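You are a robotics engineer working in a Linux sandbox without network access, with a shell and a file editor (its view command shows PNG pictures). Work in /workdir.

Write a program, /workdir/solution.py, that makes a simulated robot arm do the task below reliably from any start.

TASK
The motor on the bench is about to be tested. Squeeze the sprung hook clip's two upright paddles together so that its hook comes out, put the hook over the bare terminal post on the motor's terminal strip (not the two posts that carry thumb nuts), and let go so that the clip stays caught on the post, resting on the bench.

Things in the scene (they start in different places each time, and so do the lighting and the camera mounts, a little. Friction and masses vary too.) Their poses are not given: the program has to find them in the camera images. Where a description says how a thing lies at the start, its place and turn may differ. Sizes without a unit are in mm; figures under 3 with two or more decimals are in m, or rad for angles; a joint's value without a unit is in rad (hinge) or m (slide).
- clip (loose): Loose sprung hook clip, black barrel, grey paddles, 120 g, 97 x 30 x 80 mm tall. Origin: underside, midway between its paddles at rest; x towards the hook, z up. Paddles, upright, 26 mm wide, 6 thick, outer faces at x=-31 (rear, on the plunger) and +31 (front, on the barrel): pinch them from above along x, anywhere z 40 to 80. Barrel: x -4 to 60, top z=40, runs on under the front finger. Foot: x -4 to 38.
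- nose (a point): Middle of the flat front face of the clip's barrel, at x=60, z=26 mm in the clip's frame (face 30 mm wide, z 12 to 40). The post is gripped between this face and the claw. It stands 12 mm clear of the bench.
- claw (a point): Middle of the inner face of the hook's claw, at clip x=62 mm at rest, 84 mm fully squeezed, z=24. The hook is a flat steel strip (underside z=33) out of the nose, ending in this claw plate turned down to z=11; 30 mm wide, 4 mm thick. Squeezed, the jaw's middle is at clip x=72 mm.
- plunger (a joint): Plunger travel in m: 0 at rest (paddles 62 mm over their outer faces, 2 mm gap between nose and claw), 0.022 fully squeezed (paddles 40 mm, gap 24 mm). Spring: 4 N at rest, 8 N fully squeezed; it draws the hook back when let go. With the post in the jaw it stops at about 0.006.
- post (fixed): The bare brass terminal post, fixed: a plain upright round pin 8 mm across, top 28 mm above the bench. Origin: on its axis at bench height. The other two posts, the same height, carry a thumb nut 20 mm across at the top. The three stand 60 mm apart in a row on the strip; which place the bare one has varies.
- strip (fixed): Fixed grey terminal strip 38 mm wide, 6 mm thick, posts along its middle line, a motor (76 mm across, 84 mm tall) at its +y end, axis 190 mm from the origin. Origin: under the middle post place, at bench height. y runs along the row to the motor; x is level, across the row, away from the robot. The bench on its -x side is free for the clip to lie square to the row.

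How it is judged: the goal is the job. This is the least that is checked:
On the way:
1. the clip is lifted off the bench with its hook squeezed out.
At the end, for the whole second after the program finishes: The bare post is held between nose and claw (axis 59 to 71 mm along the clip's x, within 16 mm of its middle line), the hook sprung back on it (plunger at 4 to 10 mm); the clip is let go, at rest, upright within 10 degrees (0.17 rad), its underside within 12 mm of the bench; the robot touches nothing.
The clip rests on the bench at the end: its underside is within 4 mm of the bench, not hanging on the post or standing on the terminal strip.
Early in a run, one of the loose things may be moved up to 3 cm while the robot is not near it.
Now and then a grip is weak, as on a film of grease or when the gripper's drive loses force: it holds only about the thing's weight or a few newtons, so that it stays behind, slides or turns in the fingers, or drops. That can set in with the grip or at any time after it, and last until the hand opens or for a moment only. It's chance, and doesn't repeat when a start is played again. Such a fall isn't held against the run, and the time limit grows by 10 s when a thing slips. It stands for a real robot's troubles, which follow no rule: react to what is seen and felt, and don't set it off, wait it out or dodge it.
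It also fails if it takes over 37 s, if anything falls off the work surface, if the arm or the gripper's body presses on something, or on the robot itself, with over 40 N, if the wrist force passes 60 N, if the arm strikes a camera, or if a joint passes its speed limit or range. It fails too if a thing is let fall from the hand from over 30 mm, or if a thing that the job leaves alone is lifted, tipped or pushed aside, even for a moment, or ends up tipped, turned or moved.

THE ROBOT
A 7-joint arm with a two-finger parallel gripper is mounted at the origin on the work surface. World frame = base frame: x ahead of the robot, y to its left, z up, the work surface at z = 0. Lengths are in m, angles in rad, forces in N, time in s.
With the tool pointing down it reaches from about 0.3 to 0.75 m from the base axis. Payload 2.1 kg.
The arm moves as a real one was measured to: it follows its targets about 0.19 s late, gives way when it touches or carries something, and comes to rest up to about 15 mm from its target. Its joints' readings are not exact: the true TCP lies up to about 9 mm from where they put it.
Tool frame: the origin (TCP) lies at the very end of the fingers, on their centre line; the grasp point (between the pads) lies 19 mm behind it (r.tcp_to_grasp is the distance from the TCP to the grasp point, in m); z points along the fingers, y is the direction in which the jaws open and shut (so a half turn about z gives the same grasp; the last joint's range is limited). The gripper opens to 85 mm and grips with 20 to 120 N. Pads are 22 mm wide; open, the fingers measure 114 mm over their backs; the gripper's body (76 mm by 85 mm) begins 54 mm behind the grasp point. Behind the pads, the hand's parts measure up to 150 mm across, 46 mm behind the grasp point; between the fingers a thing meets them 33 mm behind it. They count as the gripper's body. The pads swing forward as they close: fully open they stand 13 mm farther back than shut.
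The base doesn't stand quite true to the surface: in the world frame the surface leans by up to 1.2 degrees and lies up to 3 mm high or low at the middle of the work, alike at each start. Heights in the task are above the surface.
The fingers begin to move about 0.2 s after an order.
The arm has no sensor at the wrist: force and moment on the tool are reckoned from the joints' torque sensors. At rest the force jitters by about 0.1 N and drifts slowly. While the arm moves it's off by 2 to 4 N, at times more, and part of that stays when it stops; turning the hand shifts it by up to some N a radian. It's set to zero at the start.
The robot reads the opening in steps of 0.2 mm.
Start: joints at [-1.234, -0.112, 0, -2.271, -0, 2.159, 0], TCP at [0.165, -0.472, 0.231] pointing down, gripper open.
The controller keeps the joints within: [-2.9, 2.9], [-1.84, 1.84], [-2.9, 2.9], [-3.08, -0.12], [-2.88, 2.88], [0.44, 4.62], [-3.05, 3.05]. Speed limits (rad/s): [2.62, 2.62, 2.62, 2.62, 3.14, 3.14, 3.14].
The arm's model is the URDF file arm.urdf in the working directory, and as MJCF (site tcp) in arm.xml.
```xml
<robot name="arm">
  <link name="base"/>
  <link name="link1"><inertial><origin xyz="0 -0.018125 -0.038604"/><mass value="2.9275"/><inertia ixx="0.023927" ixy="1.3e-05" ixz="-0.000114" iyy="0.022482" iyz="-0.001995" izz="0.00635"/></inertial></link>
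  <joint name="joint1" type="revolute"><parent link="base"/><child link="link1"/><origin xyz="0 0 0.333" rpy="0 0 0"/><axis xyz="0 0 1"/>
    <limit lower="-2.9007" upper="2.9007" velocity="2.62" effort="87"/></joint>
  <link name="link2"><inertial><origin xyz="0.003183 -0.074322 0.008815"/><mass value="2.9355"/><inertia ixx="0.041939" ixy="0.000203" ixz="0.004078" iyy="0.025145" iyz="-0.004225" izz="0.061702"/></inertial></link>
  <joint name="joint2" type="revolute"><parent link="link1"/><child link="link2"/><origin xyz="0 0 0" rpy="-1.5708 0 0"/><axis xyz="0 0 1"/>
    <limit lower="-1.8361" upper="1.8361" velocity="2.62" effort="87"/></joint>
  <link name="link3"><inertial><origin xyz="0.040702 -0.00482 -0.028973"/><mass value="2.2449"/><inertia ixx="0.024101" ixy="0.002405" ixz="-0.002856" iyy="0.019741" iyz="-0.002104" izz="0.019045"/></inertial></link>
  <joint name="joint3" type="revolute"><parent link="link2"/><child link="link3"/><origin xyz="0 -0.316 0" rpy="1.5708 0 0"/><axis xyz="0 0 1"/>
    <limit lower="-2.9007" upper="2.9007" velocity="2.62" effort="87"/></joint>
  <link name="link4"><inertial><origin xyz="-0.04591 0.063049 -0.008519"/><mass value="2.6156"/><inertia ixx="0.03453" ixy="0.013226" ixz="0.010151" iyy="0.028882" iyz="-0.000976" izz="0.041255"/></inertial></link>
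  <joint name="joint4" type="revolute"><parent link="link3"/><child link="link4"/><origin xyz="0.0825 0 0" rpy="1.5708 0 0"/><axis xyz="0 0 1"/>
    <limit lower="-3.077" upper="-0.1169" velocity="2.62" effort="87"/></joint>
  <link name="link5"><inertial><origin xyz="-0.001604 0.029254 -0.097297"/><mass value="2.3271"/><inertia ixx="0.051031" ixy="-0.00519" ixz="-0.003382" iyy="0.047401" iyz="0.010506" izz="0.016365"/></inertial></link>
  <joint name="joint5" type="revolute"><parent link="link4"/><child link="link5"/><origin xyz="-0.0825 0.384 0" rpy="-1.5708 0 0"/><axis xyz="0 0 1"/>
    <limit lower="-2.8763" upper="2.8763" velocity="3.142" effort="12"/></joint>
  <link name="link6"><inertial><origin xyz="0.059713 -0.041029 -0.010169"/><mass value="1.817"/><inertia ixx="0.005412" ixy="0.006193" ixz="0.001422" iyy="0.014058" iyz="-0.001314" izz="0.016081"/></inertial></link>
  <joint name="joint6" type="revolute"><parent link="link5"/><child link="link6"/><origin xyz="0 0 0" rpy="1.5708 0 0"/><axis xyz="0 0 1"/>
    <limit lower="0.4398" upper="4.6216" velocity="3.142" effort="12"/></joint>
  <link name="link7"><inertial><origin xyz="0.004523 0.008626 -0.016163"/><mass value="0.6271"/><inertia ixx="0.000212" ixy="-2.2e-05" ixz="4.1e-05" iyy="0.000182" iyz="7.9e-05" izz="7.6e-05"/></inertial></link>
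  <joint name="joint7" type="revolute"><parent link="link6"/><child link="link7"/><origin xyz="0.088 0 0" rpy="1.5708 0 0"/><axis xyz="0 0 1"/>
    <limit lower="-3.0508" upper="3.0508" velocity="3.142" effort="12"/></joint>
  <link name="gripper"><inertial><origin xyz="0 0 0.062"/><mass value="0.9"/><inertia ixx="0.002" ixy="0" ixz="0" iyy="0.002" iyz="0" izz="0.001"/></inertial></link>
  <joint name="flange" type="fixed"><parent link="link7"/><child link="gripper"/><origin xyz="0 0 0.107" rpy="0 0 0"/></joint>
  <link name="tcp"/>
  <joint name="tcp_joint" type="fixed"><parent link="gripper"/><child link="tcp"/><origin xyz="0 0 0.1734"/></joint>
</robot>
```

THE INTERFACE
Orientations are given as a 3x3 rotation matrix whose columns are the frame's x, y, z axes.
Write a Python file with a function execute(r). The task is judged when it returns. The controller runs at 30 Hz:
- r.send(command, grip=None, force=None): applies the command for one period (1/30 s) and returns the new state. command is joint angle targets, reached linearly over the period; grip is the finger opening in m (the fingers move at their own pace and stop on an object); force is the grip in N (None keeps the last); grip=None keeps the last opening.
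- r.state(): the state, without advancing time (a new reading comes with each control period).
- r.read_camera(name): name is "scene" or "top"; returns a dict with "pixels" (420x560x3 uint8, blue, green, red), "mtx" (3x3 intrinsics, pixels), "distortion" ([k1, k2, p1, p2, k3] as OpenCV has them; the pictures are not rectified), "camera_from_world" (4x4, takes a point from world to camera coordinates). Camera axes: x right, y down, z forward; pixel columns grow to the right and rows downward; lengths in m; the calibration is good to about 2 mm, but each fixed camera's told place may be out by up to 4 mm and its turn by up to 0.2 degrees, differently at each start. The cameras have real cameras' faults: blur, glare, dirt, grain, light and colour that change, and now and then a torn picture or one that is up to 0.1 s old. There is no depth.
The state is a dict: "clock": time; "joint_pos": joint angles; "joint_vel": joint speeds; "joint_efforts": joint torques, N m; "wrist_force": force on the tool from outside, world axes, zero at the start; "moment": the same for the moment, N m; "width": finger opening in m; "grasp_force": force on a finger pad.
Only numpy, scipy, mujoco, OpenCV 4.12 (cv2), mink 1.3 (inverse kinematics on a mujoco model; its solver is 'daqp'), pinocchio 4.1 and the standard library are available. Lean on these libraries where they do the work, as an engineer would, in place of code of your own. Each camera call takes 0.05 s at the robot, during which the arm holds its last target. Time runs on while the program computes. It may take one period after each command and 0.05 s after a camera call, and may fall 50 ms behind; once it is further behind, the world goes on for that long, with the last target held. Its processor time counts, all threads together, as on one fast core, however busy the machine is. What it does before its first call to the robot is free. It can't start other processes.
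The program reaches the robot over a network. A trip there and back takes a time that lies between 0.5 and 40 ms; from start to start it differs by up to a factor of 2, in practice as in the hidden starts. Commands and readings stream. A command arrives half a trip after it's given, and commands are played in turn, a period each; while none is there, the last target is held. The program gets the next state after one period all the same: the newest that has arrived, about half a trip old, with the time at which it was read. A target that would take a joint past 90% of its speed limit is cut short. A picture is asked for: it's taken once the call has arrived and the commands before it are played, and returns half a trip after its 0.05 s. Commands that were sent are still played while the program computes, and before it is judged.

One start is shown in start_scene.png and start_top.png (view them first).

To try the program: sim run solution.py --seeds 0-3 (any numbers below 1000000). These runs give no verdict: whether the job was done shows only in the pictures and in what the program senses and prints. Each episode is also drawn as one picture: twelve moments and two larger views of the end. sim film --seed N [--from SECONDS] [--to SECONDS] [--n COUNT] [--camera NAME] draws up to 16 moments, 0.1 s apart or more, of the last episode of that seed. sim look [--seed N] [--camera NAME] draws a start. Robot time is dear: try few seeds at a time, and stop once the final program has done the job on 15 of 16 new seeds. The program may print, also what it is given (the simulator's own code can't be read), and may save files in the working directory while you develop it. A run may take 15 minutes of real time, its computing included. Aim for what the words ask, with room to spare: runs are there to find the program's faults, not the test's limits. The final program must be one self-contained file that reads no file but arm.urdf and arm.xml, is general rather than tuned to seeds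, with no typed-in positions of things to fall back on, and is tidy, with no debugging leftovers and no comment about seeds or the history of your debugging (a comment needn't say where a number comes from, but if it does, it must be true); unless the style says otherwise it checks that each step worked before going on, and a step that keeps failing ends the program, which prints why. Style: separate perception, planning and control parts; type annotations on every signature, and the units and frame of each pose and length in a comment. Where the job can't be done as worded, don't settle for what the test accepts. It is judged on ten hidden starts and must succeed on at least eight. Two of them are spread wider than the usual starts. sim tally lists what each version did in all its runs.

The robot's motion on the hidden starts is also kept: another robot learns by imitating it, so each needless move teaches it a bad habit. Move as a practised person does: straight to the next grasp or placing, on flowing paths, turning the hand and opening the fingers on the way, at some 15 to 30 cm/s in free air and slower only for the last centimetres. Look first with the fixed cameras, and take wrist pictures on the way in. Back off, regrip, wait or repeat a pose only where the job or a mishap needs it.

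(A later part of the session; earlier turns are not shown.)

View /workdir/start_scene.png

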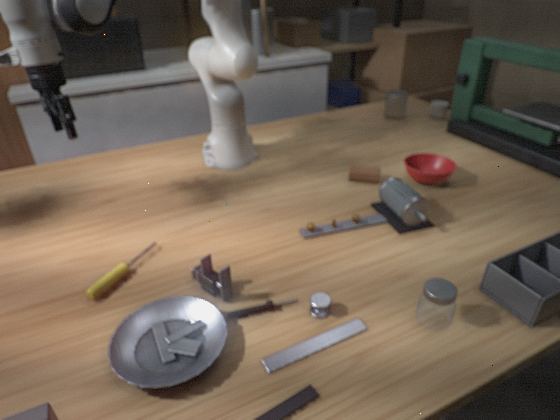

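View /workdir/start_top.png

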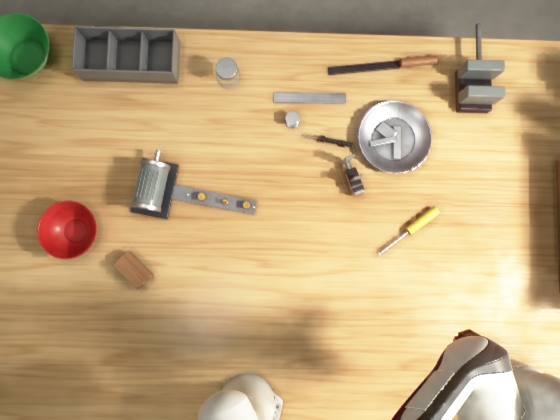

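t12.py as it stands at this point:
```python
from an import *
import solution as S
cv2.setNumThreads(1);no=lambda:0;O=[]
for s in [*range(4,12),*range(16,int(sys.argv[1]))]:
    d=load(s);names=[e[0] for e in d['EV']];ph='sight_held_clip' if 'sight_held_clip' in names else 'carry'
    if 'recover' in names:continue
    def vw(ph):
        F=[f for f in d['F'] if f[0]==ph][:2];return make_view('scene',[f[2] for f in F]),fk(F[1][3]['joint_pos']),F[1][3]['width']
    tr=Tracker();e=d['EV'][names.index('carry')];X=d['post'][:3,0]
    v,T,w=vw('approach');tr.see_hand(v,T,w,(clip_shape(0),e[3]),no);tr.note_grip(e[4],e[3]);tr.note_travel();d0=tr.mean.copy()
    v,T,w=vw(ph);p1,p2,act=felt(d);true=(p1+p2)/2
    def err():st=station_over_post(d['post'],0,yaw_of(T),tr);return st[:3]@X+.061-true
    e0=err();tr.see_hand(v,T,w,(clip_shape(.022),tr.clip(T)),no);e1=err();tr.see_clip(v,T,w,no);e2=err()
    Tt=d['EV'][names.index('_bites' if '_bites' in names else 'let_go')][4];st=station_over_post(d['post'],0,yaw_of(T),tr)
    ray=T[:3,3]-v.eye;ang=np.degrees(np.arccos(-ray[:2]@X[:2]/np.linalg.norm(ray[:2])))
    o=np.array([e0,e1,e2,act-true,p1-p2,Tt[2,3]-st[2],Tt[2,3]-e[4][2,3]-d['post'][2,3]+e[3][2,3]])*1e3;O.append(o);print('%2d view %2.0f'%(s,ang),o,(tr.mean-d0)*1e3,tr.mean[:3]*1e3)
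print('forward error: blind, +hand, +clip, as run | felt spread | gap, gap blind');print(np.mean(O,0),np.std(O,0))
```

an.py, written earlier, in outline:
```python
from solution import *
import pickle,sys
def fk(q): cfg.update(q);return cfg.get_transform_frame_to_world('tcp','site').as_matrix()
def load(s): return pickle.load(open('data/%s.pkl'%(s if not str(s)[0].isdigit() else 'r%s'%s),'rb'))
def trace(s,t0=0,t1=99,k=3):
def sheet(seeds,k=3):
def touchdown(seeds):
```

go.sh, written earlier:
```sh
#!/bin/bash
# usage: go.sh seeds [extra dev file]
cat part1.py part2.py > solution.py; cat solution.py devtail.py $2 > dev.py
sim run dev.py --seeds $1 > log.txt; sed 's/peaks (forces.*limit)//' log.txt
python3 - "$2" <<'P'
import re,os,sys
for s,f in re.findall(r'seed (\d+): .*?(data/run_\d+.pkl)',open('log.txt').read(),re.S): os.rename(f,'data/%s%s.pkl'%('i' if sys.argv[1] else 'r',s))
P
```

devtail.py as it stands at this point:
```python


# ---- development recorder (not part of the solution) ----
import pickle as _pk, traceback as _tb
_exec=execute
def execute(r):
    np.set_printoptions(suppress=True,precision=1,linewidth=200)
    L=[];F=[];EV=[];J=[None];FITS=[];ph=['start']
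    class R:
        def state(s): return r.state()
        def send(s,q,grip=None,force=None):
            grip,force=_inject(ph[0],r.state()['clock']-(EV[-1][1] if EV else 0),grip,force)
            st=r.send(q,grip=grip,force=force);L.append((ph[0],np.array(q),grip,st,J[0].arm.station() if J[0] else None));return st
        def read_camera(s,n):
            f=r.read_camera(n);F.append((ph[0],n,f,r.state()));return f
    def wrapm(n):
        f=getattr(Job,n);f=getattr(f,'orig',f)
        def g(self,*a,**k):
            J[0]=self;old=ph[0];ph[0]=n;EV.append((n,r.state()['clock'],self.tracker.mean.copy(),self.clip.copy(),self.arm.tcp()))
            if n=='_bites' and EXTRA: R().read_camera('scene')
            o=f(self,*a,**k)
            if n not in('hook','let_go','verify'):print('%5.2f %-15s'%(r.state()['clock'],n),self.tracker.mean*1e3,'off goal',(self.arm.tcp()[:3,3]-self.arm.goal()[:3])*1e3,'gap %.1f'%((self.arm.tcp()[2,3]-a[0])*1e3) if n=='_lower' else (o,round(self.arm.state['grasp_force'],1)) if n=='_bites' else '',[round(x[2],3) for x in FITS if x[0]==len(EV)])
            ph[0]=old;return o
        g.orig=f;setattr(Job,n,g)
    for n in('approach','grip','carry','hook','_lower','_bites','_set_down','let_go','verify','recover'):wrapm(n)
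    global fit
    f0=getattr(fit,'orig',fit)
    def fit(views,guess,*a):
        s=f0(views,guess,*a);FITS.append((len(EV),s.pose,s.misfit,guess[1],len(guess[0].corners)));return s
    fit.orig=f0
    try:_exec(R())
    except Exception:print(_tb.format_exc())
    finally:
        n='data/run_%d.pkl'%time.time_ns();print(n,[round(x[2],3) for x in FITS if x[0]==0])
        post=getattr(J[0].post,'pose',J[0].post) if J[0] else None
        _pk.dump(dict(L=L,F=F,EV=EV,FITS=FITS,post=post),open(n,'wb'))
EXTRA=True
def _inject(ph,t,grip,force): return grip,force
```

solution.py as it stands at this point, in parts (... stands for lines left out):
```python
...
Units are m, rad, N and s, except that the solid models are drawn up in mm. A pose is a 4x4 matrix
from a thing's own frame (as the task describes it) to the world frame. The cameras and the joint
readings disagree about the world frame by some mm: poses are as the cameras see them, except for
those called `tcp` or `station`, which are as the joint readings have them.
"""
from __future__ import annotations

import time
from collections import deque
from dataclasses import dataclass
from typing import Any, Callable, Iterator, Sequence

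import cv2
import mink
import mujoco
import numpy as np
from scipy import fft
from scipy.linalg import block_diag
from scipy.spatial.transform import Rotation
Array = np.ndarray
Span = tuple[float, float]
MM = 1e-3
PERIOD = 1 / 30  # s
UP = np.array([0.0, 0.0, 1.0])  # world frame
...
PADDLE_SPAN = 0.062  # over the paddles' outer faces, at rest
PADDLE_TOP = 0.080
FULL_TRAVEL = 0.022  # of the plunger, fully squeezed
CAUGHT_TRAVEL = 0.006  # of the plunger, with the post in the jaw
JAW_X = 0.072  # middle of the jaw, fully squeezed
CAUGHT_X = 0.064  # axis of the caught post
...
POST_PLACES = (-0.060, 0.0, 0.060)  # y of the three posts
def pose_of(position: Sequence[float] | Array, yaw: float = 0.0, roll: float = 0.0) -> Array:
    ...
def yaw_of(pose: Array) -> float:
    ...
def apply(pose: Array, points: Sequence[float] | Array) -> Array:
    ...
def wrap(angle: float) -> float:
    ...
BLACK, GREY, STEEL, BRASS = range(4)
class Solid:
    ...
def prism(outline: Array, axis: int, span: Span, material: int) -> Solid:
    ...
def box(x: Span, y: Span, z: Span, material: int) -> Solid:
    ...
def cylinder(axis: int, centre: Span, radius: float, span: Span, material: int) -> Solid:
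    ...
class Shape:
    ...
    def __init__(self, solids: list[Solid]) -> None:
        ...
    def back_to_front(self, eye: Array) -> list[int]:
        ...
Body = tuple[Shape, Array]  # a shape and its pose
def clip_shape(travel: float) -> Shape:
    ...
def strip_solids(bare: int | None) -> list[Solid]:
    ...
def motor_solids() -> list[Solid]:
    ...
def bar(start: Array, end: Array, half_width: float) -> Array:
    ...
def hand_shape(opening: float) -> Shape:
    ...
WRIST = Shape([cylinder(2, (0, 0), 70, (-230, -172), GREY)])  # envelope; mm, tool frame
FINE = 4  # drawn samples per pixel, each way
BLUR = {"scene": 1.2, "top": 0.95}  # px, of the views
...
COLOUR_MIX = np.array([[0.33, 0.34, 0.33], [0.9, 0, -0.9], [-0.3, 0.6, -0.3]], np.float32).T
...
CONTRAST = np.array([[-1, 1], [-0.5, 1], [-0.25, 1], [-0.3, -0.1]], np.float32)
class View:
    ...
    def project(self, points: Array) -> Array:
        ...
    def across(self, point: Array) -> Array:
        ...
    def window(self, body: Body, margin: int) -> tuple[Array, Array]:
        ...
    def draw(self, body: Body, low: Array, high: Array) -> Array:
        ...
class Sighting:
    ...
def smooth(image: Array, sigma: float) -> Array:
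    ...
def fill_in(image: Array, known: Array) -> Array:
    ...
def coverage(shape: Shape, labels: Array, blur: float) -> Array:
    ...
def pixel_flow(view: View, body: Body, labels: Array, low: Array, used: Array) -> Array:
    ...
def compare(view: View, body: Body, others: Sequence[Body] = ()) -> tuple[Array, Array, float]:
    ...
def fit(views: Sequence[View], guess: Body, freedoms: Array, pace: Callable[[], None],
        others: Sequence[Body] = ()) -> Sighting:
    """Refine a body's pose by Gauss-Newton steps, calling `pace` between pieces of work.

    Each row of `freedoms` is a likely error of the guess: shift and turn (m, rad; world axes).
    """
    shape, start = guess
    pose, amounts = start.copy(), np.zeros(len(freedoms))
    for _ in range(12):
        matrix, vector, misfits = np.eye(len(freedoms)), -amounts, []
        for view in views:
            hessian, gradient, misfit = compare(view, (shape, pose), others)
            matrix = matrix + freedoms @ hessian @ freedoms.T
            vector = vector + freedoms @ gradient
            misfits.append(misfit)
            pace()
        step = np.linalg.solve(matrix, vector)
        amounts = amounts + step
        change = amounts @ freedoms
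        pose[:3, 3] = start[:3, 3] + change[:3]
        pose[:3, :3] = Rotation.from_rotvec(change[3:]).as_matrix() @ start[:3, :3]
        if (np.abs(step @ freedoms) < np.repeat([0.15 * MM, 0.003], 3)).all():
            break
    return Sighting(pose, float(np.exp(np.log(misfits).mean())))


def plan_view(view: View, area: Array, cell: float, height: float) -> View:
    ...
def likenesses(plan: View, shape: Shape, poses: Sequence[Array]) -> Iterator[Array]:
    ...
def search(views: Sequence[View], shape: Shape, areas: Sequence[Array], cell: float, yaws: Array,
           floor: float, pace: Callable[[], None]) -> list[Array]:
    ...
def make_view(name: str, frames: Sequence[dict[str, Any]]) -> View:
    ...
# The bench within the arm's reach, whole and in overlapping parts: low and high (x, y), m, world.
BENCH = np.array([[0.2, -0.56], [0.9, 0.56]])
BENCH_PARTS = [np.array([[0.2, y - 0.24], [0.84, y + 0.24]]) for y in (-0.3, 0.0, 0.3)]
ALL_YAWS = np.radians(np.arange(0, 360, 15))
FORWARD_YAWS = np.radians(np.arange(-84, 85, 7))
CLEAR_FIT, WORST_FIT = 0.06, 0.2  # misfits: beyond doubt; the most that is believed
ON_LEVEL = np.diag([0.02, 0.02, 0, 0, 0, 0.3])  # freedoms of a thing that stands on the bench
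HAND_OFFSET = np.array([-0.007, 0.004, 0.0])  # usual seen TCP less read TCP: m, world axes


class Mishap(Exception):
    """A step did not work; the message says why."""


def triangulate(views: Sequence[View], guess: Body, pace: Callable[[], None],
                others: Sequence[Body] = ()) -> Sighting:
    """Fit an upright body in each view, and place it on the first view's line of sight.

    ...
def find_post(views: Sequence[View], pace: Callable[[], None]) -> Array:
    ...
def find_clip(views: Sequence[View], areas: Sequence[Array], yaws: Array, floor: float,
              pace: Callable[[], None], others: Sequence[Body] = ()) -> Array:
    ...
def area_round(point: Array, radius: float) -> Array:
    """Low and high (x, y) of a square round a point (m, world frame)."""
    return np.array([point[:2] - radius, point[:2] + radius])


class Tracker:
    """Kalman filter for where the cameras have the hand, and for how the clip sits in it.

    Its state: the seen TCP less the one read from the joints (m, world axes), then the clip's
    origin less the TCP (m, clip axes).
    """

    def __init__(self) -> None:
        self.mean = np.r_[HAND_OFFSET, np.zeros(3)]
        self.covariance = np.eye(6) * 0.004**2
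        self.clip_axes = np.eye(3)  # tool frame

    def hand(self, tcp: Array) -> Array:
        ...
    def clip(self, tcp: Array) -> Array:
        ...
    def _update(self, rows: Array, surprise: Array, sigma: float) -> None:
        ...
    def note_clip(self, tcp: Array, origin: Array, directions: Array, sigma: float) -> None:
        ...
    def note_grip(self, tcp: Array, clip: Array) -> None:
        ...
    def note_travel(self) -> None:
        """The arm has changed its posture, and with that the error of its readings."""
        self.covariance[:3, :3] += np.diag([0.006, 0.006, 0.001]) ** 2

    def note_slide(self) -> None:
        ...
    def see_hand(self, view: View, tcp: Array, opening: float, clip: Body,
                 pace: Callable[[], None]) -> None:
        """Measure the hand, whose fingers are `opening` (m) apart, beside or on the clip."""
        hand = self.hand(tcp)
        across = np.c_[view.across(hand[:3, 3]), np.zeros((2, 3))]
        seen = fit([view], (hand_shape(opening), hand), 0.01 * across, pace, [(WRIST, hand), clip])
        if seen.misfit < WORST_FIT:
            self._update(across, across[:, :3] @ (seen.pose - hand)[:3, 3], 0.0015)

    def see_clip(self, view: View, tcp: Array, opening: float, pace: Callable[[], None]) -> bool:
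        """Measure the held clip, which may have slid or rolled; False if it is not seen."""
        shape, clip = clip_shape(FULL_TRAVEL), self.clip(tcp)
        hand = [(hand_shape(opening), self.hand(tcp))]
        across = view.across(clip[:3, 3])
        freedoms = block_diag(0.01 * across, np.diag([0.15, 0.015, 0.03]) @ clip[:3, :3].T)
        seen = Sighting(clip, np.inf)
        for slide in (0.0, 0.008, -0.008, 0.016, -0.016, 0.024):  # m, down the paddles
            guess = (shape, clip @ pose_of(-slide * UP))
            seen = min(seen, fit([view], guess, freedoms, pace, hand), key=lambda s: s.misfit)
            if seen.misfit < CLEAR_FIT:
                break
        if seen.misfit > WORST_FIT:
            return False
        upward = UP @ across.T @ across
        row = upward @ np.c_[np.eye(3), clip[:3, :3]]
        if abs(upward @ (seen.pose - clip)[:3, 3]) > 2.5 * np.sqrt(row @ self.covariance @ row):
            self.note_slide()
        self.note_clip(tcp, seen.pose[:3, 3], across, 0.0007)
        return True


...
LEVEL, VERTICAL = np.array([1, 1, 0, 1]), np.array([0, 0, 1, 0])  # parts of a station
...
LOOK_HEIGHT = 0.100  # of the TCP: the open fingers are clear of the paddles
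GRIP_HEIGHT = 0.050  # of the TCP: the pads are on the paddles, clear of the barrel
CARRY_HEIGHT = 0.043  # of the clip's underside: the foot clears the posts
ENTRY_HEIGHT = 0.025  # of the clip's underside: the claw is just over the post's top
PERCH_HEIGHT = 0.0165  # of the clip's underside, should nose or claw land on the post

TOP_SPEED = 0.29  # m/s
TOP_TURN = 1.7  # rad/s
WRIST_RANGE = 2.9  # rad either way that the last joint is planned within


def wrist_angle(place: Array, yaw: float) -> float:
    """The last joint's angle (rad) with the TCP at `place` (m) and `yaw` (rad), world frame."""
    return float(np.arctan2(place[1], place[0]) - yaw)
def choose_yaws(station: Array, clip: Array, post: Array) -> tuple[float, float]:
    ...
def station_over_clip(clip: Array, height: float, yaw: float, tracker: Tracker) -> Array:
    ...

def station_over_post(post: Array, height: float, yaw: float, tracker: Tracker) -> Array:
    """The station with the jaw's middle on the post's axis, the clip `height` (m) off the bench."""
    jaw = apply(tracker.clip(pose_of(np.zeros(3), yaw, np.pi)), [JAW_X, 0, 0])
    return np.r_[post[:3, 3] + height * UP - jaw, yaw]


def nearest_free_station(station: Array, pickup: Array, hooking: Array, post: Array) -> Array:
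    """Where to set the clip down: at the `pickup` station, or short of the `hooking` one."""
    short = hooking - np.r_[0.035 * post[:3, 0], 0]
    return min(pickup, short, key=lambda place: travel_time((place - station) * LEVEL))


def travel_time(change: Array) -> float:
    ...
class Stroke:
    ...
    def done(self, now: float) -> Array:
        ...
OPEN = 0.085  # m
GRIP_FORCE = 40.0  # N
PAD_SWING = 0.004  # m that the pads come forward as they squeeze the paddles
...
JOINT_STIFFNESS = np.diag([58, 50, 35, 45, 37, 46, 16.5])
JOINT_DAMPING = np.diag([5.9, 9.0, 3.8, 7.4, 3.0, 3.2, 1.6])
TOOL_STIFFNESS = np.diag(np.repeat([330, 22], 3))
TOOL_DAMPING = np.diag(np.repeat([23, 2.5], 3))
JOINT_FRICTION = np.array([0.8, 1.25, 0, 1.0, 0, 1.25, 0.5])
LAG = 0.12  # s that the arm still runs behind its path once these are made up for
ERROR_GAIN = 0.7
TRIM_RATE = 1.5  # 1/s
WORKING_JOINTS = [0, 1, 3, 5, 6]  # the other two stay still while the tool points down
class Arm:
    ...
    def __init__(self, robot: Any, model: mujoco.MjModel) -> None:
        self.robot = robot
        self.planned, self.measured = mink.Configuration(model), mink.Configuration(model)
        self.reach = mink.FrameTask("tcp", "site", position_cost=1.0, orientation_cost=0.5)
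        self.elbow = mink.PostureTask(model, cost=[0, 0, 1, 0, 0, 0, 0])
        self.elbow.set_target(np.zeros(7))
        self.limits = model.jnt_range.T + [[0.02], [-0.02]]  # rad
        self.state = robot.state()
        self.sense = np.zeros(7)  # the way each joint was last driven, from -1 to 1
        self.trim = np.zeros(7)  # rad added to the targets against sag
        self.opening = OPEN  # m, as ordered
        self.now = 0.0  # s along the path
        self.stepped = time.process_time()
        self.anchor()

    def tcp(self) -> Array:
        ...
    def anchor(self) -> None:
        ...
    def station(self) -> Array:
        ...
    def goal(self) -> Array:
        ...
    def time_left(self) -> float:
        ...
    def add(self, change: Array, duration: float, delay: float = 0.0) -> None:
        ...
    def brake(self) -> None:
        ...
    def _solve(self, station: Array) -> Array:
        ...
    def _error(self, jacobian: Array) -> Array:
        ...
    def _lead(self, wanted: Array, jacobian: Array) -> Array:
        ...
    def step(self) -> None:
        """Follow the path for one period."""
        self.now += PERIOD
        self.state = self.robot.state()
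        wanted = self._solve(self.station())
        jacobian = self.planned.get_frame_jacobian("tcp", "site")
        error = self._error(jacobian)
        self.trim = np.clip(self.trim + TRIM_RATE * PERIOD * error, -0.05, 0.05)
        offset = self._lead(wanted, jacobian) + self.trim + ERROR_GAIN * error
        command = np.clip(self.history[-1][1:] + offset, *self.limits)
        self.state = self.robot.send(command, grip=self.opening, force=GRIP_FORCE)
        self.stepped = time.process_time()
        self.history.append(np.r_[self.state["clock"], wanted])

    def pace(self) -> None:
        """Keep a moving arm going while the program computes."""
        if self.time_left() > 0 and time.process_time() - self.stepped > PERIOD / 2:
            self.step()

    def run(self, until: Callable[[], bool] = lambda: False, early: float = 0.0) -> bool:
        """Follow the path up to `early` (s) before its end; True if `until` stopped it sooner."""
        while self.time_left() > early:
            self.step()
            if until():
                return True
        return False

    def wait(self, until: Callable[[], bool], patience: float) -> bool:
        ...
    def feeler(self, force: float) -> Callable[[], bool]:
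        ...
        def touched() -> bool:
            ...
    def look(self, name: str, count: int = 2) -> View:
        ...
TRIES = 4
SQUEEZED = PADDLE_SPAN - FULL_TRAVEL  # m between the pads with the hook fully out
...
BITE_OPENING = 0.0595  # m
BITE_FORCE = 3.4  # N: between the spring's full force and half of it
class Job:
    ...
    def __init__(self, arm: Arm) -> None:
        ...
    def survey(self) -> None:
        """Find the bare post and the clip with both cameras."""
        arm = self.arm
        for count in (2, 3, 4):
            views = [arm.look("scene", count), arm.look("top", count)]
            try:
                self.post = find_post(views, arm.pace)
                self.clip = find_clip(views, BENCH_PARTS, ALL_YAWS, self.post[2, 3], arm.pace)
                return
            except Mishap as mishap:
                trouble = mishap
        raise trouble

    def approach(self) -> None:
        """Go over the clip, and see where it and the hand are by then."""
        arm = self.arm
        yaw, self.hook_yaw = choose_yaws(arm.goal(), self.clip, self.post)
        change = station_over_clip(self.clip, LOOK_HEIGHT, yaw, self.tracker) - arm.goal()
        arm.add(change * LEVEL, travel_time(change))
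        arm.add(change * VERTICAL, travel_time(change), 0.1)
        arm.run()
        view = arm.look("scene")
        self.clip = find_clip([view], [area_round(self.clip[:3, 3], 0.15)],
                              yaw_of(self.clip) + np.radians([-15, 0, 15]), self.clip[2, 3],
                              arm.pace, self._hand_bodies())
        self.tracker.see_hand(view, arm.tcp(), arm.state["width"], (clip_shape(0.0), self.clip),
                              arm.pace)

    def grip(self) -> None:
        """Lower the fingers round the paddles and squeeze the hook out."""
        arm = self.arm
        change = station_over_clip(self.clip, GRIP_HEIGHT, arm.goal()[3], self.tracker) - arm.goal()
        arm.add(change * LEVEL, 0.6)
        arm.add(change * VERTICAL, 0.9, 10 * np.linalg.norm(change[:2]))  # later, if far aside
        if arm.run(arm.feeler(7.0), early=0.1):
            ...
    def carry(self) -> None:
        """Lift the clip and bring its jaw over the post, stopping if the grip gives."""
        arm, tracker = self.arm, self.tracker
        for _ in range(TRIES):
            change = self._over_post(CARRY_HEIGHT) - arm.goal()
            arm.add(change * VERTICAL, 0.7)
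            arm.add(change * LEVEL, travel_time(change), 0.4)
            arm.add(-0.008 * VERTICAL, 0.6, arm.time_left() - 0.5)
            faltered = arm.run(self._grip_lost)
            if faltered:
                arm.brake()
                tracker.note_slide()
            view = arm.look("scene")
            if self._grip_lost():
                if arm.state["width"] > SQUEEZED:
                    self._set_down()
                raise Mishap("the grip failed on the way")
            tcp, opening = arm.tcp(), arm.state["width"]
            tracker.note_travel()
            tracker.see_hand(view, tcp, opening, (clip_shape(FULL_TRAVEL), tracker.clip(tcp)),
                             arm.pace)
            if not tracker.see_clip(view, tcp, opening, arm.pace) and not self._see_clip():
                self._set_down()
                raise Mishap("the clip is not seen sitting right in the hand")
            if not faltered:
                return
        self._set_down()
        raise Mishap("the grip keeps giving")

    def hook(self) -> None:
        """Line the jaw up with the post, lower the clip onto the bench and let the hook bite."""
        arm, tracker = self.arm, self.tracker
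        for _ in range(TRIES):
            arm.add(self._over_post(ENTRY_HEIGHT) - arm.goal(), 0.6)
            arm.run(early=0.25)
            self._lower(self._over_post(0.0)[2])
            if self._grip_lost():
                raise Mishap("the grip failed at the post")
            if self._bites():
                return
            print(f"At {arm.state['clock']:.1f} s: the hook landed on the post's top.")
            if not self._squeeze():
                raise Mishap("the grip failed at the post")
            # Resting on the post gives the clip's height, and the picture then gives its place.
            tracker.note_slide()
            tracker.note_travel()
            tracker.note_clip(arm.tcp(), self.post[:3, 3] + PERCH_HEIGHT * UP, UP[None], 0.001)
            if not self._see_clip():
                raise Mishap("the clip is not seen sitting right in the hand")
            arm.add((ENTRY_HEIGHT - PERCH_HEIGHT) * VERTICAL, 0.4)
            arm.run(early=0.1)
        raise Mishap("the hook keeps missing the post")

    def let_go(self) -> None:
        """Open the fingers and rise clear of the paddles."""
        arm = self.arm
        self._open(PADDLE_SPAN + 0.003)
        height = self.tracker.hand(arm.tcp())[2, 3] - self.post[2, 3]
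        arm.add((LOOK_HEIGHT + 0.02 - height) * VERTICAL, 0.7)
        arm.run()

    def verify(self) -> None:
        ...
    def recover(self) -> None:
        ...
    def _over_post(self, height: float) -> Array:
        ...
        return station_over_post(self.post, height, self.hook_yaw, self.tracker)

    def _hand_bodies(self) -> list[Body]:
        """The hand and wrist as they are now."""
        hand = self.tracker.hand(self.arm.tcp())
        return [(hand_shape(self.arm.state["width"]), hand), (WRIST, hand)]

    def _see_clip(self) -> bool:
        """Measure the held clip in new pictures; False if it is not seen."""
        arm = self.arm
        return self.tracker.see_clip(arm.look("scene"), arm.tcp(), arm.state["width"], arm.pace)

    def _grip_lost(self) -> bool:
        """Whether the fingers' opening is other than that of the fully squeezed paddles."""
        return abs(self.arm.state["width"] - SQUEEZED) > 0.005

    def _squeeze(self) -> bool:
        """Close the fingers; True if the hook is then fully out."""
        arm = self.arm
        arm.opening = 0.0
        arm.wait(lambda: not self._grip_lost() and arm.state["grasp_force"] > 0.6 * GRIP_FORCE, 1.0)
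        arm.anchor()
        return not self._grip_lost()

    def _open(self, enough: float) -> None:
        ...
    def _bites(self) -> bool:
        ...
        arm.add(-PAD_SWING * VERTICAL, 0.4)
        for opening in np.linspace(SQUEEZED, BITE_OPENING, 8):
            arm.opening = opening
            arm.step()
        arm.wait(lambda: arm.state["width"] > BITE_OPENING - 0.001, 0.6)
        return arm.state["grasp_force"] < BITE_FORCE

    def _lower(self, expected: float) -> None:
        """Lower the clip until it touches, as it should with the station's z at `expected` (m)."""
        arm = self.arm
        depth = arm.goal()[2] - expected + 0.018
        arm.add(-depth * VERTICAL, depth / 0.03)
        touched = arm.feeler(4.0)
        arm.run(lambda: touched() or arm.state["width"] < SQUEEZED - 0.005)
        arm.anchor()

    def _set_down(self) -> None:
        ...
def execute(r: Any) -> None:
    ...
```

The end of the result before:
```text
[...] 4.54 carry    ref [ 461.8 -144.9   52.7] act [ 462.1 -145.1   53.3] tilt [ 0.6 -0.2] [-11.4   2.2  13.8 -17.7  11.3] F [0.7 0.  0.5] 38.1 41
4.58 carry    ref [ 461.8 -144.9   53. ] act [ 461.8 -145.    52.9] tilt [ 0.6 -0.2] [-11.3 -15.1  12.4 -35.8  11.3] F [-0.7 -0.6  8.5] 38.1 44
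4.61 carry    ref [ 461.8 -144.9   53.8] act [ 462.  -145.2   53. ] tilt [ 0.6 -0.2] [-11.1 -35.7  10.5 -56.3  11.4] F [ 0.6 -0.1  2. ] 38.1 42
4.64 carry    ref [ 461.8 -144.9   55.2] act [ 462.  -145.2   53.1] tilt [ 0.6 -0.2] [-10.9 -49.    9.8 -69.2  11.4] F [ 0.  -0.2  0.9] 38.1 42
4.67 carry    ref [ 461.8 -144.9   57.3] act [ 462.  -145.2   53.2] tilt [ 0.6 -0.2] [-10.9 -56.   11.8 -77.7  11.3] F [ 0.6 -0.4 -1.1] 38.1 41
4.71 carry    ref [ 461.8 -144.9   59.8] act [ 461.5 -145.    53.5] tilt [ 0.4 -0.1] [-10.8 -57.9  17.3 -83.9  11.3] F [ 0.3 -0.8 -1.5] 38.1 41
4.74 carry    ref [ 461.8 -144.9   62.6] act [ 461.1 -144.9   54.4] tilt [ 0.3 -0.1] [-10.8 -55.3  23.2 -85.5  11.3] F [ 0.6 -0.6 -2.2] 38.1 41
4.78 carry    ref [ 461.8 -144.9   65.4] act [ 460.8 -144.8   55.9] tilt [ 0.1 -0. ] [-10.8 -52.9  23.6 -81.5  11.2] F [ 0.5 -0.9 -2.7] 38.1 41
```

```bash
cd /workdir; python3 - <<'E'
def rep(t,a,b):
    assert t.count(a)==1,(t.count(a),a);return t.replace(a,b)
t=open('part2.py').read()
t=rep(t,"[-0.007, 0.004, 0.0]","[-0.008, 0.004, -0.003]")
t=rep(t,"m, world axes\n\n\nclass Mishap","m, world axes\nSIGHTING_ERROR = 0.0015  # m across the line of sight\n\n\nclass Mishap")
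t=rep(t,"[:3, 3], 0.0015)","[:3, 3], SIGHTING_ERROR)");t=rep(t,"across, 0.0007)","across, SIGHTING_ERROR)")
t=rep(t,"""        if abs(upward @ (seen.pose - clip)[:3, 3]) > 2.5 * np.sqrt(row @ self.covariance @ row):
""","""        expected = np.sqrt(row @ self.covariance @ row + SIGHTING_ERROR**2)
        if not -2 < upward @ (seen.pose - clip)[:3, 3] / expected < 3.5:  # down is the likelier way
""")
t=rep(t,"np.diag([0.006, 0.006, 0.001])","np.diag([0.005, 0.005, 0.001])")
a=t.index("        arm, tracker = self.arm, self.tracker\n        for _ in range(TRIES):\n            arm.add(self._over_post(ENTRY");b=t.index("    def let_go(")
t=t[:a]+'''        arm = self.arm
        shifts = [0.0]  # of the jaw along the strip's x (m)
        for attempt in range(3):
            entry = self._over_post(ENTRY_HEIGHT) + np.r_[shifts[attempt] * self.post[:3, 0], 0]
            change = entry - arm.goal()
            arm.add(change * VERTICAL, 0.6)
            arm.add(change * LEVEL, 0.6, 0.4 if change[2] > 0.004 else 0.0)  # rise first
            arm.run(early=0.35)
            height = self._lower(self._over_post(0.0)[2])
            if self._grip_lost():
                raise Mishap("the grip failed at the post")
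            if self._bites():
                return
            print(f"At {arm.state['clock']:.1f} s: the hook missed the post.")
            if not self._squeeze():
                raise Mishap("the grip failed at the post")
            if attempt == 0:
                shifts += shifts_after_miss(height)
        raise Mishap("the hook keeps missing the post")

'''+t[b:]
t=rep(t,'''expected: float) -> None:
        """Lower the clip until it touches, as it should with the station's z at `expected` (m)."""''','''expected: float) -> float:
        """Lower the clip until it touches; returns the station's z less the `expected` one (m)."""''')
t=rep(t,"depth / 0.03)","1.5 * depth / TOUCH_SPEED)")
t=rep(t,"TOP_TURN = 1.7","TOUCH_SPEED = 0.033  # m/s\nTOP_TURN = 1.7")
t=rep(t,"SQUEEZED - 0.005)\n        arm.anchor()\n","SQUEEZED - 0.005)\n        arm.anchor()\n        return float(arm.station()[2] - expected)\n")
t=rep(t,"def nearest_free_station(",'''def shifts_after_miss(height: float) -> list[float]:
    """Shifts along the strip's x (m) to try after the clip seemed to land at `height` (m).

    The scene camera faces the hook, so a clip that hung lower than thought was also farther back.
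    """
    return [0.011, -0.011] if height > PERCH_HEIGHT else [-0.011, 0.011]


def nearest_free_station(''')
a=t.index("    def _see_clip(");b=t.index("    def _grip_lost(")
t=t[:a]+'''    def _see_load(self) -> bool:
        """Measure the hand and the clip in it; False unless the clip is held with its hook out."""
        arm, tracker = self.arm, self.tracker
        for _ in range(2):
            view = arm.look("scene")
            if self._grip_lost():
                return False
            tcp, opening = arm.tcp(), arm.state["width"]
            tracker.see_hand(view, tcp, opening, (clip_shape(FULL_TRAVEL), tracker.clip(tcp)),
                             arm.pace)
            if tracker.see_clip(view, tcp, opening, arm.pace):
                return True
        return False

'''+t[b:]
a=t.index('''            view = arm.look("scene")
            if self._grip_lost():
                if arm''');b=t.index("    def hook(")
t=t[:a]+'''            tracker.note_travel()
            if not self._see_load():
                break
            if not faltered:
                return
            print(f"At {arm.state['clock']:.1f} s: the grip gave for a moment; going on.")
        if not self._empty():
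            self._set_down()
        raise Mishap("the grip failed on the way")

'''+t[b:]
t=rep(t,'touched() or arm.state["width"] < SQUEEZED - 0.005)','touched() or self._empty())')
t=rep(t,"    def _squeeze(",'''    def _empty(self) -> bool:
        """Whether the fingers have closed further than the paddles would let them."""
        return self._grip_lost() and self.arm.state["width"] < SQUEEZED

    def _squeeze(''')
# the arm is at rest whenever pictures are worked on, so the pacing callback is not needed
import re
a=t.index("    def pace(self)");b=t.index("    def run(self");t=t[:a]+t[b:]
t=t.replace("        self.stepped = time.process_time()\n","")
def unpace(t):
    t=re.sub(r",\s*pace: Callable\[\[\], None\]","",t);t=re.sub(r",\s*(arm\.)?pace\b","",t);return re.sub(r"\n *pace\(\)","",t)
open('part2.py','w').write(unpace(t))
t=unpace(open('part1.py').read()).replace(", calling `pace` between pieces of work","").replace("import time\n","")
open('part1.py','w').write(t)
for f in('an.py','t12.py'):
    t=open(f).read().replace(",lambda:0","").replace(",no)",")");open(f,'w').write(t)
t=open('devtail.py').read().replace("import pickle as","import time, pickle as");open('devtail.py','w').write(t)
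E
cat part1.py part2.py > solution.py; grep -n "pace\b" solution.py; OMP_NUM_THREADS=1 python3 t12.py 23
cat > inj.py <<'E'

# ---- fault injection for testing the recovery code (development only) ----
EXTRA=False
_S={}
_e2=execute
def execute(r):
    _S.clear();_S['r']=r;_e2(r)
_sv=Job.survey
def _survey(self):
    _sv(self);x=self.clip[0,3]*1e3
    _S['mode']=MODES[min(MODES,key=lambda k:abs(k-x))];print('INJECT',_S['mode'])
    if _S['mode'][0]=='aim': _S['true']=self.post.copy();self.post=self.post@pose_of([_S['mode'][1],0,0])
Job.survey=_survey
_vf=Job.verify
def _verify(self):
    self.post=_S.get('true',self.post);_vf(self)
Job.verify=_verify
def _inject(ph,t,grip,force):
    m=_S['mode'];now=_S['r'].state()['clock']
    if ph==m[0] and t>m[1]:_S.setdefault('t0',now)
    if 't0' in _S and not _S.get('over'):
        if now-_S['t0']>m[3] or grip>.07:_S['over']=1
        else:return m[2],force
    return grip,force
MODES={433:('aim',.011),575:('aim',-.013),608:('carry',1.6,.068,.5),594:('carry',1.2,.055,99),518:('_lower',.0,.068,.6),504:('grip',0.9,.060,99)}
E
./go.sh 0-3,5,7 inj.py;python3 -c "
from an import *
sheet(['i0','i1','i2','i3','i5','i7'],2.5)"
```

View /workdir/pics/z.png

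```text
1042:        for opening in np.linspace(SQUEEZED, BITE_OPENING, 8):
 4 view  3 [ 0.4  3.   2.7  2.5 -0.3  1.1  1.2] [-3.3 -0.5  0.2  0.1  3.  -0.3] [-11.4   3.7  -2.5]
 5 view 39 [-0.7  0.7  3.3  4.8 -1.2  0.3 -0. ] [-3.9  1.1 -1.4 -0.1  3.1  1.7] [-11.1   4.1  -6.3]
 6 view 21 [0.9 1.6 1.3 1.7 0.5 2.1 2.3] [-0.5 -0.1 -0.1  0.1  1.9  0. ] [-9.4  1.5 -3.3]
 7 view 21 [-0.7 -0.1  1.1  2.2 -0.1  1.7  1.6] [-1.7  0.5 -0.6 -0.  -2.2  0.6] [-8.7  5.2 -4.6]
 8 view 63 [-2.8 -1.6  0.8  2.2  0.7  2.1  1.9] [-4.1  0.6 -3.  -0.   5.2  3.2] [ -8.6   3.8 -11.2]
 9 view 76 [-2.3  0.2  0.6  1.2 -0.2  1.8  1.2] [-3.8  0.2 -1.5  0.1  2.6  2.1] [-11.5   4.4  -4.8]
10 view 13 [-1.8  0.2  3.3  7.1 -0.9 -0.7 -1.2] [-4.5  2.  -0.8 -0.2 -2.8  1.1] [-10.9   8.8  -5.3]
11 view  2 [-2.8 -2.5  2.2  5.4 -0.  -0.5 -0.9] [-6.1  0.8 -2.3 -0.2 -3.   2.7] [-13.8   1.8  -6.9]
16 view 42 [-2.6 -2.5  2.5 -2.8 -1.  -0.1 -0.6] [-5.1  3.1 -3.3 -0.2  4.   3.9] [ -9.5   8.9 -10.3]
17 view 15 [-3.8 -2.6  1.   2.3 -0.7  1.6  1.5] [-4.2  2.5 -1.7  0.   5.8  1.9] [-10.7   6.7  -7.1]
18 view  8 [ 1.   3.9  5.5  5.9 -0.6 -0.7 -0.8] [-6.4 -0.2 -0.4  0.1 -5.1  0.5] [-10.7   5.4  -8.1]
19 view  2 [ 3.6  4.   1.4  0.3 -1.8  2.2  2.4] [ 0.3 -2.7  0.7  0.2 -1.6 -1. ] [-7.9  2.  -1.4]
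20 view 39 [-1.7  0.6  1.4  2.3  0.7  1.1  0.9] [-2.9 -1.4 -0.3 -0.  -0.1  0.5] [-8.6  3.3 -6.7]
21 view 20 [ 1.8  4.6  3.6  3.7 -0.5 -0.3 -0.4] [-2.6 -1.5  0.7  0.   0.4 -0.7] [-9.1  3.2 -3.9]
22 view 72 [-5.8 -2.3 -1.6 -1.4 -0.1  0.8  0.5] [-4.2 -1.3 -1.5 -0.   1.2  1.9] [-10.6   4.8  -6.4]
forward error: blind, +hand, +clip, as run | felt spread | gap, gap blind
[-1.2  0.5  1.9  2.5 -0.4  0.8  0.6] [2.3 2.4 1.6 2.6 0.7 1.  1.2]
seed 0: ran (13.84 s, 0.3 s of it while the program computed)
  : {'wrist_N': 10.78, 'joint_speed': 0.24}
  printed:
    INJECT ('aim', 0.011)
     3.01 approach        [-8.4  3.2 -2.8  0.   0.   0. ] off goal [ 0.2  0.7 -0.4]  [0.03, 0.027]
     4.38 grip            [ -8.4   3.2  -2.8 -11.   -4.3 -53.6] off goal [0. 0. 0.]  []
     7.08 carry           [-10.3   5.3  -2.5 -11.   -3.  -53.8] off goal [-1.9  0.3 -0.8]  [0.007, 0.014]
     8.21 _lower          [-10.3   5.3  -2.5 -11.   -3.  -53.8] off goal [0. 0. 0.] gap 14.7 []
     8.68 _bites          [-10.3   5.3  -2.5 -11.   -3.  -53.8] off goal [-0.8 -0.3  1.2] (False, 4.4) []
    At 8.7 s: the hook missed the post.
    10.97 _lower          [-10.3   5.3  -2.5 -11.   -3.  -53.8] off goal [0. 0. 0.] gap -0.0 []
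    11.44 _bites          [-10.3   5.3  -2.5 -11.   -3.  -53.8] off goal [-2.8  3.7  1.9] (True, 0.0) []
    Done: the hook was felt to bite; post seen at x = 64.6, y = 5.0 mm in the clip's frame, tilt 0.9 degrees, misfit 0.02.
    data/run_1799217663806937424.pkl [0.051, 0.018, 0.062, 0.028, 0.031]
seed 1: ran (16.67 s, 0.45 s of it while the program computed)
  : {'wrist_N': 9.02, 'joint_speed': 0.42}
  printed:
    INJECT ('aim', -0.013)
     3.54 approach        [-4.   4.1 -8.2  0.   0.   0. ] off goal [-0.5  0.9 -0.7]  [0.022, 0.047]
     4.94 grip            [ -4.    4.1  -8.2 -11.   -3.  -53.9] off goal [0. 0. 0.]  []
     7.23 carry           [ -9.5   8.  -12.1 -10.7   5.9 -49.9] off goal [-1.9  1.6 -1.1]  [0.019, 0.033]
     8.40 _lower          [ -9.5   8.  -12.1 -10.7   5.9 -49.9] off goal [0. 0. 0.] gap 15.9 []
     8.87 _bites          [ -9.5   8.  -12.1 -10.7   5.9 -49.9] off goal [3.8 0.3 0.9] (False, 4.4) []
    At 8.9 s: the hook missed the post.
    11.07 _lower          [ -9.5   8.  -12.1 -10.7   5.9 -49.9] off goal [0. 0. 0.] gap 3.6 []
    11.53 _bites          [ -9.5   8.  -12.1 -10.7   5.9 -49.9] off goal [-0.2 -0.1  0.4] (False, 4.4) []
    At 11.5 s: the hook missed the post.
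    13.80 _lower          [ -9.5   8.  -12.1 -10.7   5.9 -49.9] off goal [0. 0. 0.] gap 3.2 []
    14.27 _bites          [ -9.5   8.  -12.1 -10.7   5.9 -49.9] off goal [1.2 0.2 1.2] (True, 0.0) []
    Done: the hook was felt to bite; post seen at x = 64.9, y = 1.7 mm in the clip's frame, tilt 0.9 degrees, misfit 0.01.
    data/run_1799217665743433949.pkl [0.037, 0.011, 0.024, 0.017, 0.053]
seed 2: stopped at 20.97 s: the force at the wrist passed 60 N (20.97 s, 0.68 s of it while the program computed)
  : {'wrist_N': 103.64, 'joint_speed': 0.67}
  printed:
    INJECT ('carry', 1.6, 0.068, 0.5)
     3.62 approach        [-7.9  4.6 -2.9  0.   0.   0. ] off goal [-0.2  0.8 -0.9]  [0.01, 0.029]
     5.15 grip            [ -7.9   4.6  -2.9 -11.    2.4 -53.2] off goal [0. 0. 0.]  []
     8.15 _lower          [ -7.9   4.6  -2.9 -11.    2.4 -53.2] off goal [0. 0. 0.] gap 43.2 []
     8.15 _set_down       [ -7.9   4.6  -2.9 -11.    2.4 -53.2] off goal [0. 0. 0.]  []
    At 8.2 s: the grip failed on the way.
     9.72 recover         [ -7.9   4.6  -2.9 -11.    2.4 -53.2] off goal [1.9 0.5 0.5]  [0.222, 0.13, 0.041]
    At 12.3 s: the clip is not seen standing on the bench.
    13.32 recover         [ -7.9   4.6  -2.9 -11.    2.4 -53.2] off goal [0.5 0.6 0.4]  [0.104, 0.184, 1.039, 0.106]
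    15.26 approach        [-13.5   1.6  -1.5 -11.    2.2 -54.2] off goal [-2.3  0.3 -0.2]  [0.201, 0.476, 0.041, 0.02]
    At 17.9 s: the fingers did not squeeze the paddles.
    19.39 recover         [-13.5   1.6  -1.5 -11.    2.2 -54.2] off goal [-0.2  0.2  0.1]  [0.026]
    data/run_1799217673844069693.pkl [0.058, 0.011, 0.021, 0.009, 0.021]
seed 3: ran (18.24 s, 0.35 s of it while the program computed)
  : {'wrist_N': 10.67, 'joint_speed': 0.66}
  printed:
    INJECT ('carry', 1.2, 0.055, 99)
     3.48 approach        [-6.3  3.9 -5.3  0.   0.   0. ] off goal [-0.1  0.8 -0.7]  [0.01, 0.028]
     5.04 grip            [ -6.3   3.9  -5.3 -11.    1.4 -53.2] off goal [0. 0. 0.]  []
     9.28 _lower          [ -6.3   3.9  -5.3 -11.    1.4 -53.2] off goal [0. 0. 0.] gap -2.0 []
     9.28 _set_down       [ -6.3   3.9  -5.3 -11.    1.4 -53.2] off goal [0. 0. 0.]  []
    At 9.3 s: the grip failed on the way.
    10.42 recover         [ -6.3   3.9  -5.3 -11.    1.4 -53.2] off goal [ 0.3 -0.   0.7]  [0.029]
    11.16 approach        [ -6.9   2.   -5.6 -11.    1.1 -52.9] off goal [-0.5  0.3 -0.1]  [0.028, 0.029]
    12.53 grip            [ -6.9   2.1  -5.6 -11.    1.4 -53.8] off goal [0. 0. 0.]  []
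    13.79 carry           [-10.2   3.8  -6.8 -11.2   2.2 -52.1] off goal [-1.1  0.1 -2.1]  [0.025, 0.026]
    15.32 _lower          [-10.2   3.8  -6.8 -11.2   2.2 -52.1] off goal [0. 0. 0.] gap 1.0 []
    15.79 _bites          [-10.2   3.8  -6.8 -11.2   2.2 -52.1] off goal [-1.1 -0.4  0.6] (True, 0.0) []
    Done: the hook was felt to bite; post seen at x = 65.4, y = 3.2 mm in the clip's frame, tilt 1.7 degrees, misfit 0.03.
    data/run_1799217668588457824.pkl [0.075, 0.018, 0.044, 0.01, 0.021]
seed 5: ran (24.72 s, 1.19 s of it while the program computed)
  : {'wrist_N': 10.17, 'joint_speed': 0.54}
  printed:
    INJECT ('_lower', 0.0, 0.068, 0.6)
     3.45 approach        [-7.2  3.  -4.9  0.   0.   0. ] off goal [ 0.   0.6 -0.1]  [0.026, 0.037]
     4.82 grip            [ -7.2   3.   -4.9 -11.   -3.9 -53.9] off goal [0. 0. 0.]  []
     7.15 carry           [-10.8   3.8  -6.6 -11.    0.1 -52. ] off goal [-1.8  0.9 -1. ]  [0.036, 0.021]
     8.48 _lower          [-10.8   3.8  -6.6 -11.    0.1 -52. ] off goal [0. 0. 0.] gap 4.7 []
    At 8.5 s: the grip failed at the post.
    10.10 recover         [-10.8   3.8  -6.6 -11.    0.1 -52. ] off goal [0.1 0.1 0.5]  [0.093, 0.126, 0.121, 0.109]
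    11.51 approach        [-10.9   3.4  -6.7 -11.    0.5 -51.9] off goal [-1.8 -0.9 -0.6]  [0.096, 0.095, 0.132, 0.198, 0.037]
    At 13.4 s: the fingers did not squeeze the paddles.
    15.03 recover         [-10.9   3.4  -6.7 -11.    0.5 -51.9] off goal [0.3 0.1 0.3]  [0.108, 0.122, 0.171, 0.096]
    15.94 approach        [-11.    3.2  -6.7 -10.9   0.7 -52. ] off goal [-0.6  0.4 -0.5]  [0.09, 0.088, 0.198, 0.123, 0.034]
    At 17.8 s: the fingers did not squeeze the paddles.
    19.40 recover         [-11.    3.2  -6.7 -10.9   0.7 -52. ] off goal [ 0.2  0.1 -0.2]  [0.103, 0.121, 0.178, 0.098]
    20.22 approach        [-11.1   3.1  -6.5 -10.9   0.8 -52.1] off goal [-0.7  0.5 -0.2]  [0.091, 0.088, 0.118, 0.194, 0.034]
    At 22.1 s: the fingers did not squeeze the paddles.
    Giving up: 4 tries failed.
    data/run_1799217690033985883.pkl [0.13, 0.027, 0.053, 0.043, 0.022]
seed 7: ran (12.4 s, 0.32 s of it while the program computed)
  : {'wrist_N': 10.42, 'joint_speed': 0.67}
  printed:
    INJECT ('grip', 0.9, 0.06, 99)
     3.33 approach        [-7.   4.7 -4.2  0.   0.   0. ] off goal [ 0.   0.6 -0.2]  [0.01, 0.034]
    At 5.2 s: the grip is too weak; gripping again.
     6.09 grip            [ -7.    4.7  -4.2 -11.    3.8 -53.8] off goal [0. 0. 0.]  []
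     8.07 carry           [ -8.8   4.1  -4.8 -11.   -0.3 -53.4] off goal [-2.1  2.8 -1.3]  [0.009, 0.007]
     9.53 _lower          [ -8.8   4.1  -4.8 -11.   -0.3 -53.4] off goal [0. 0. 0.] gap 1.6 []
    10.00 _bites          [ -8.8   4.1  -4.8 -11.   -0.3 -53.4] off goal [-0.8  0.1  0.8] (True, 0.0) []
    Done: the hook was felt to bite; post seen at x = 65.0, y = -0.6 mm in the clip's frame, tilt 1.1 degrees, misfit 0.01.
    data/run_1799217678720164231.pkl [0.047, 0.016, 0.035, 0.009, 0.012]
seed 0 drawn, picture: /workdir/pics/film_45_0.png
seed 1 drawn, picture: /workdir/pics/film_45_1.png
seed 2 drawn, picture: /workdir/pics/film_45_2.png
seed 3 drawn, picture: /workdir/pics/film_45_3.png
seed 5 drawn, picture: /workdir/pics/film_45_5.png
seed 7 drawn, picture: /workdir/pics/film_45_7.png
6 run
```

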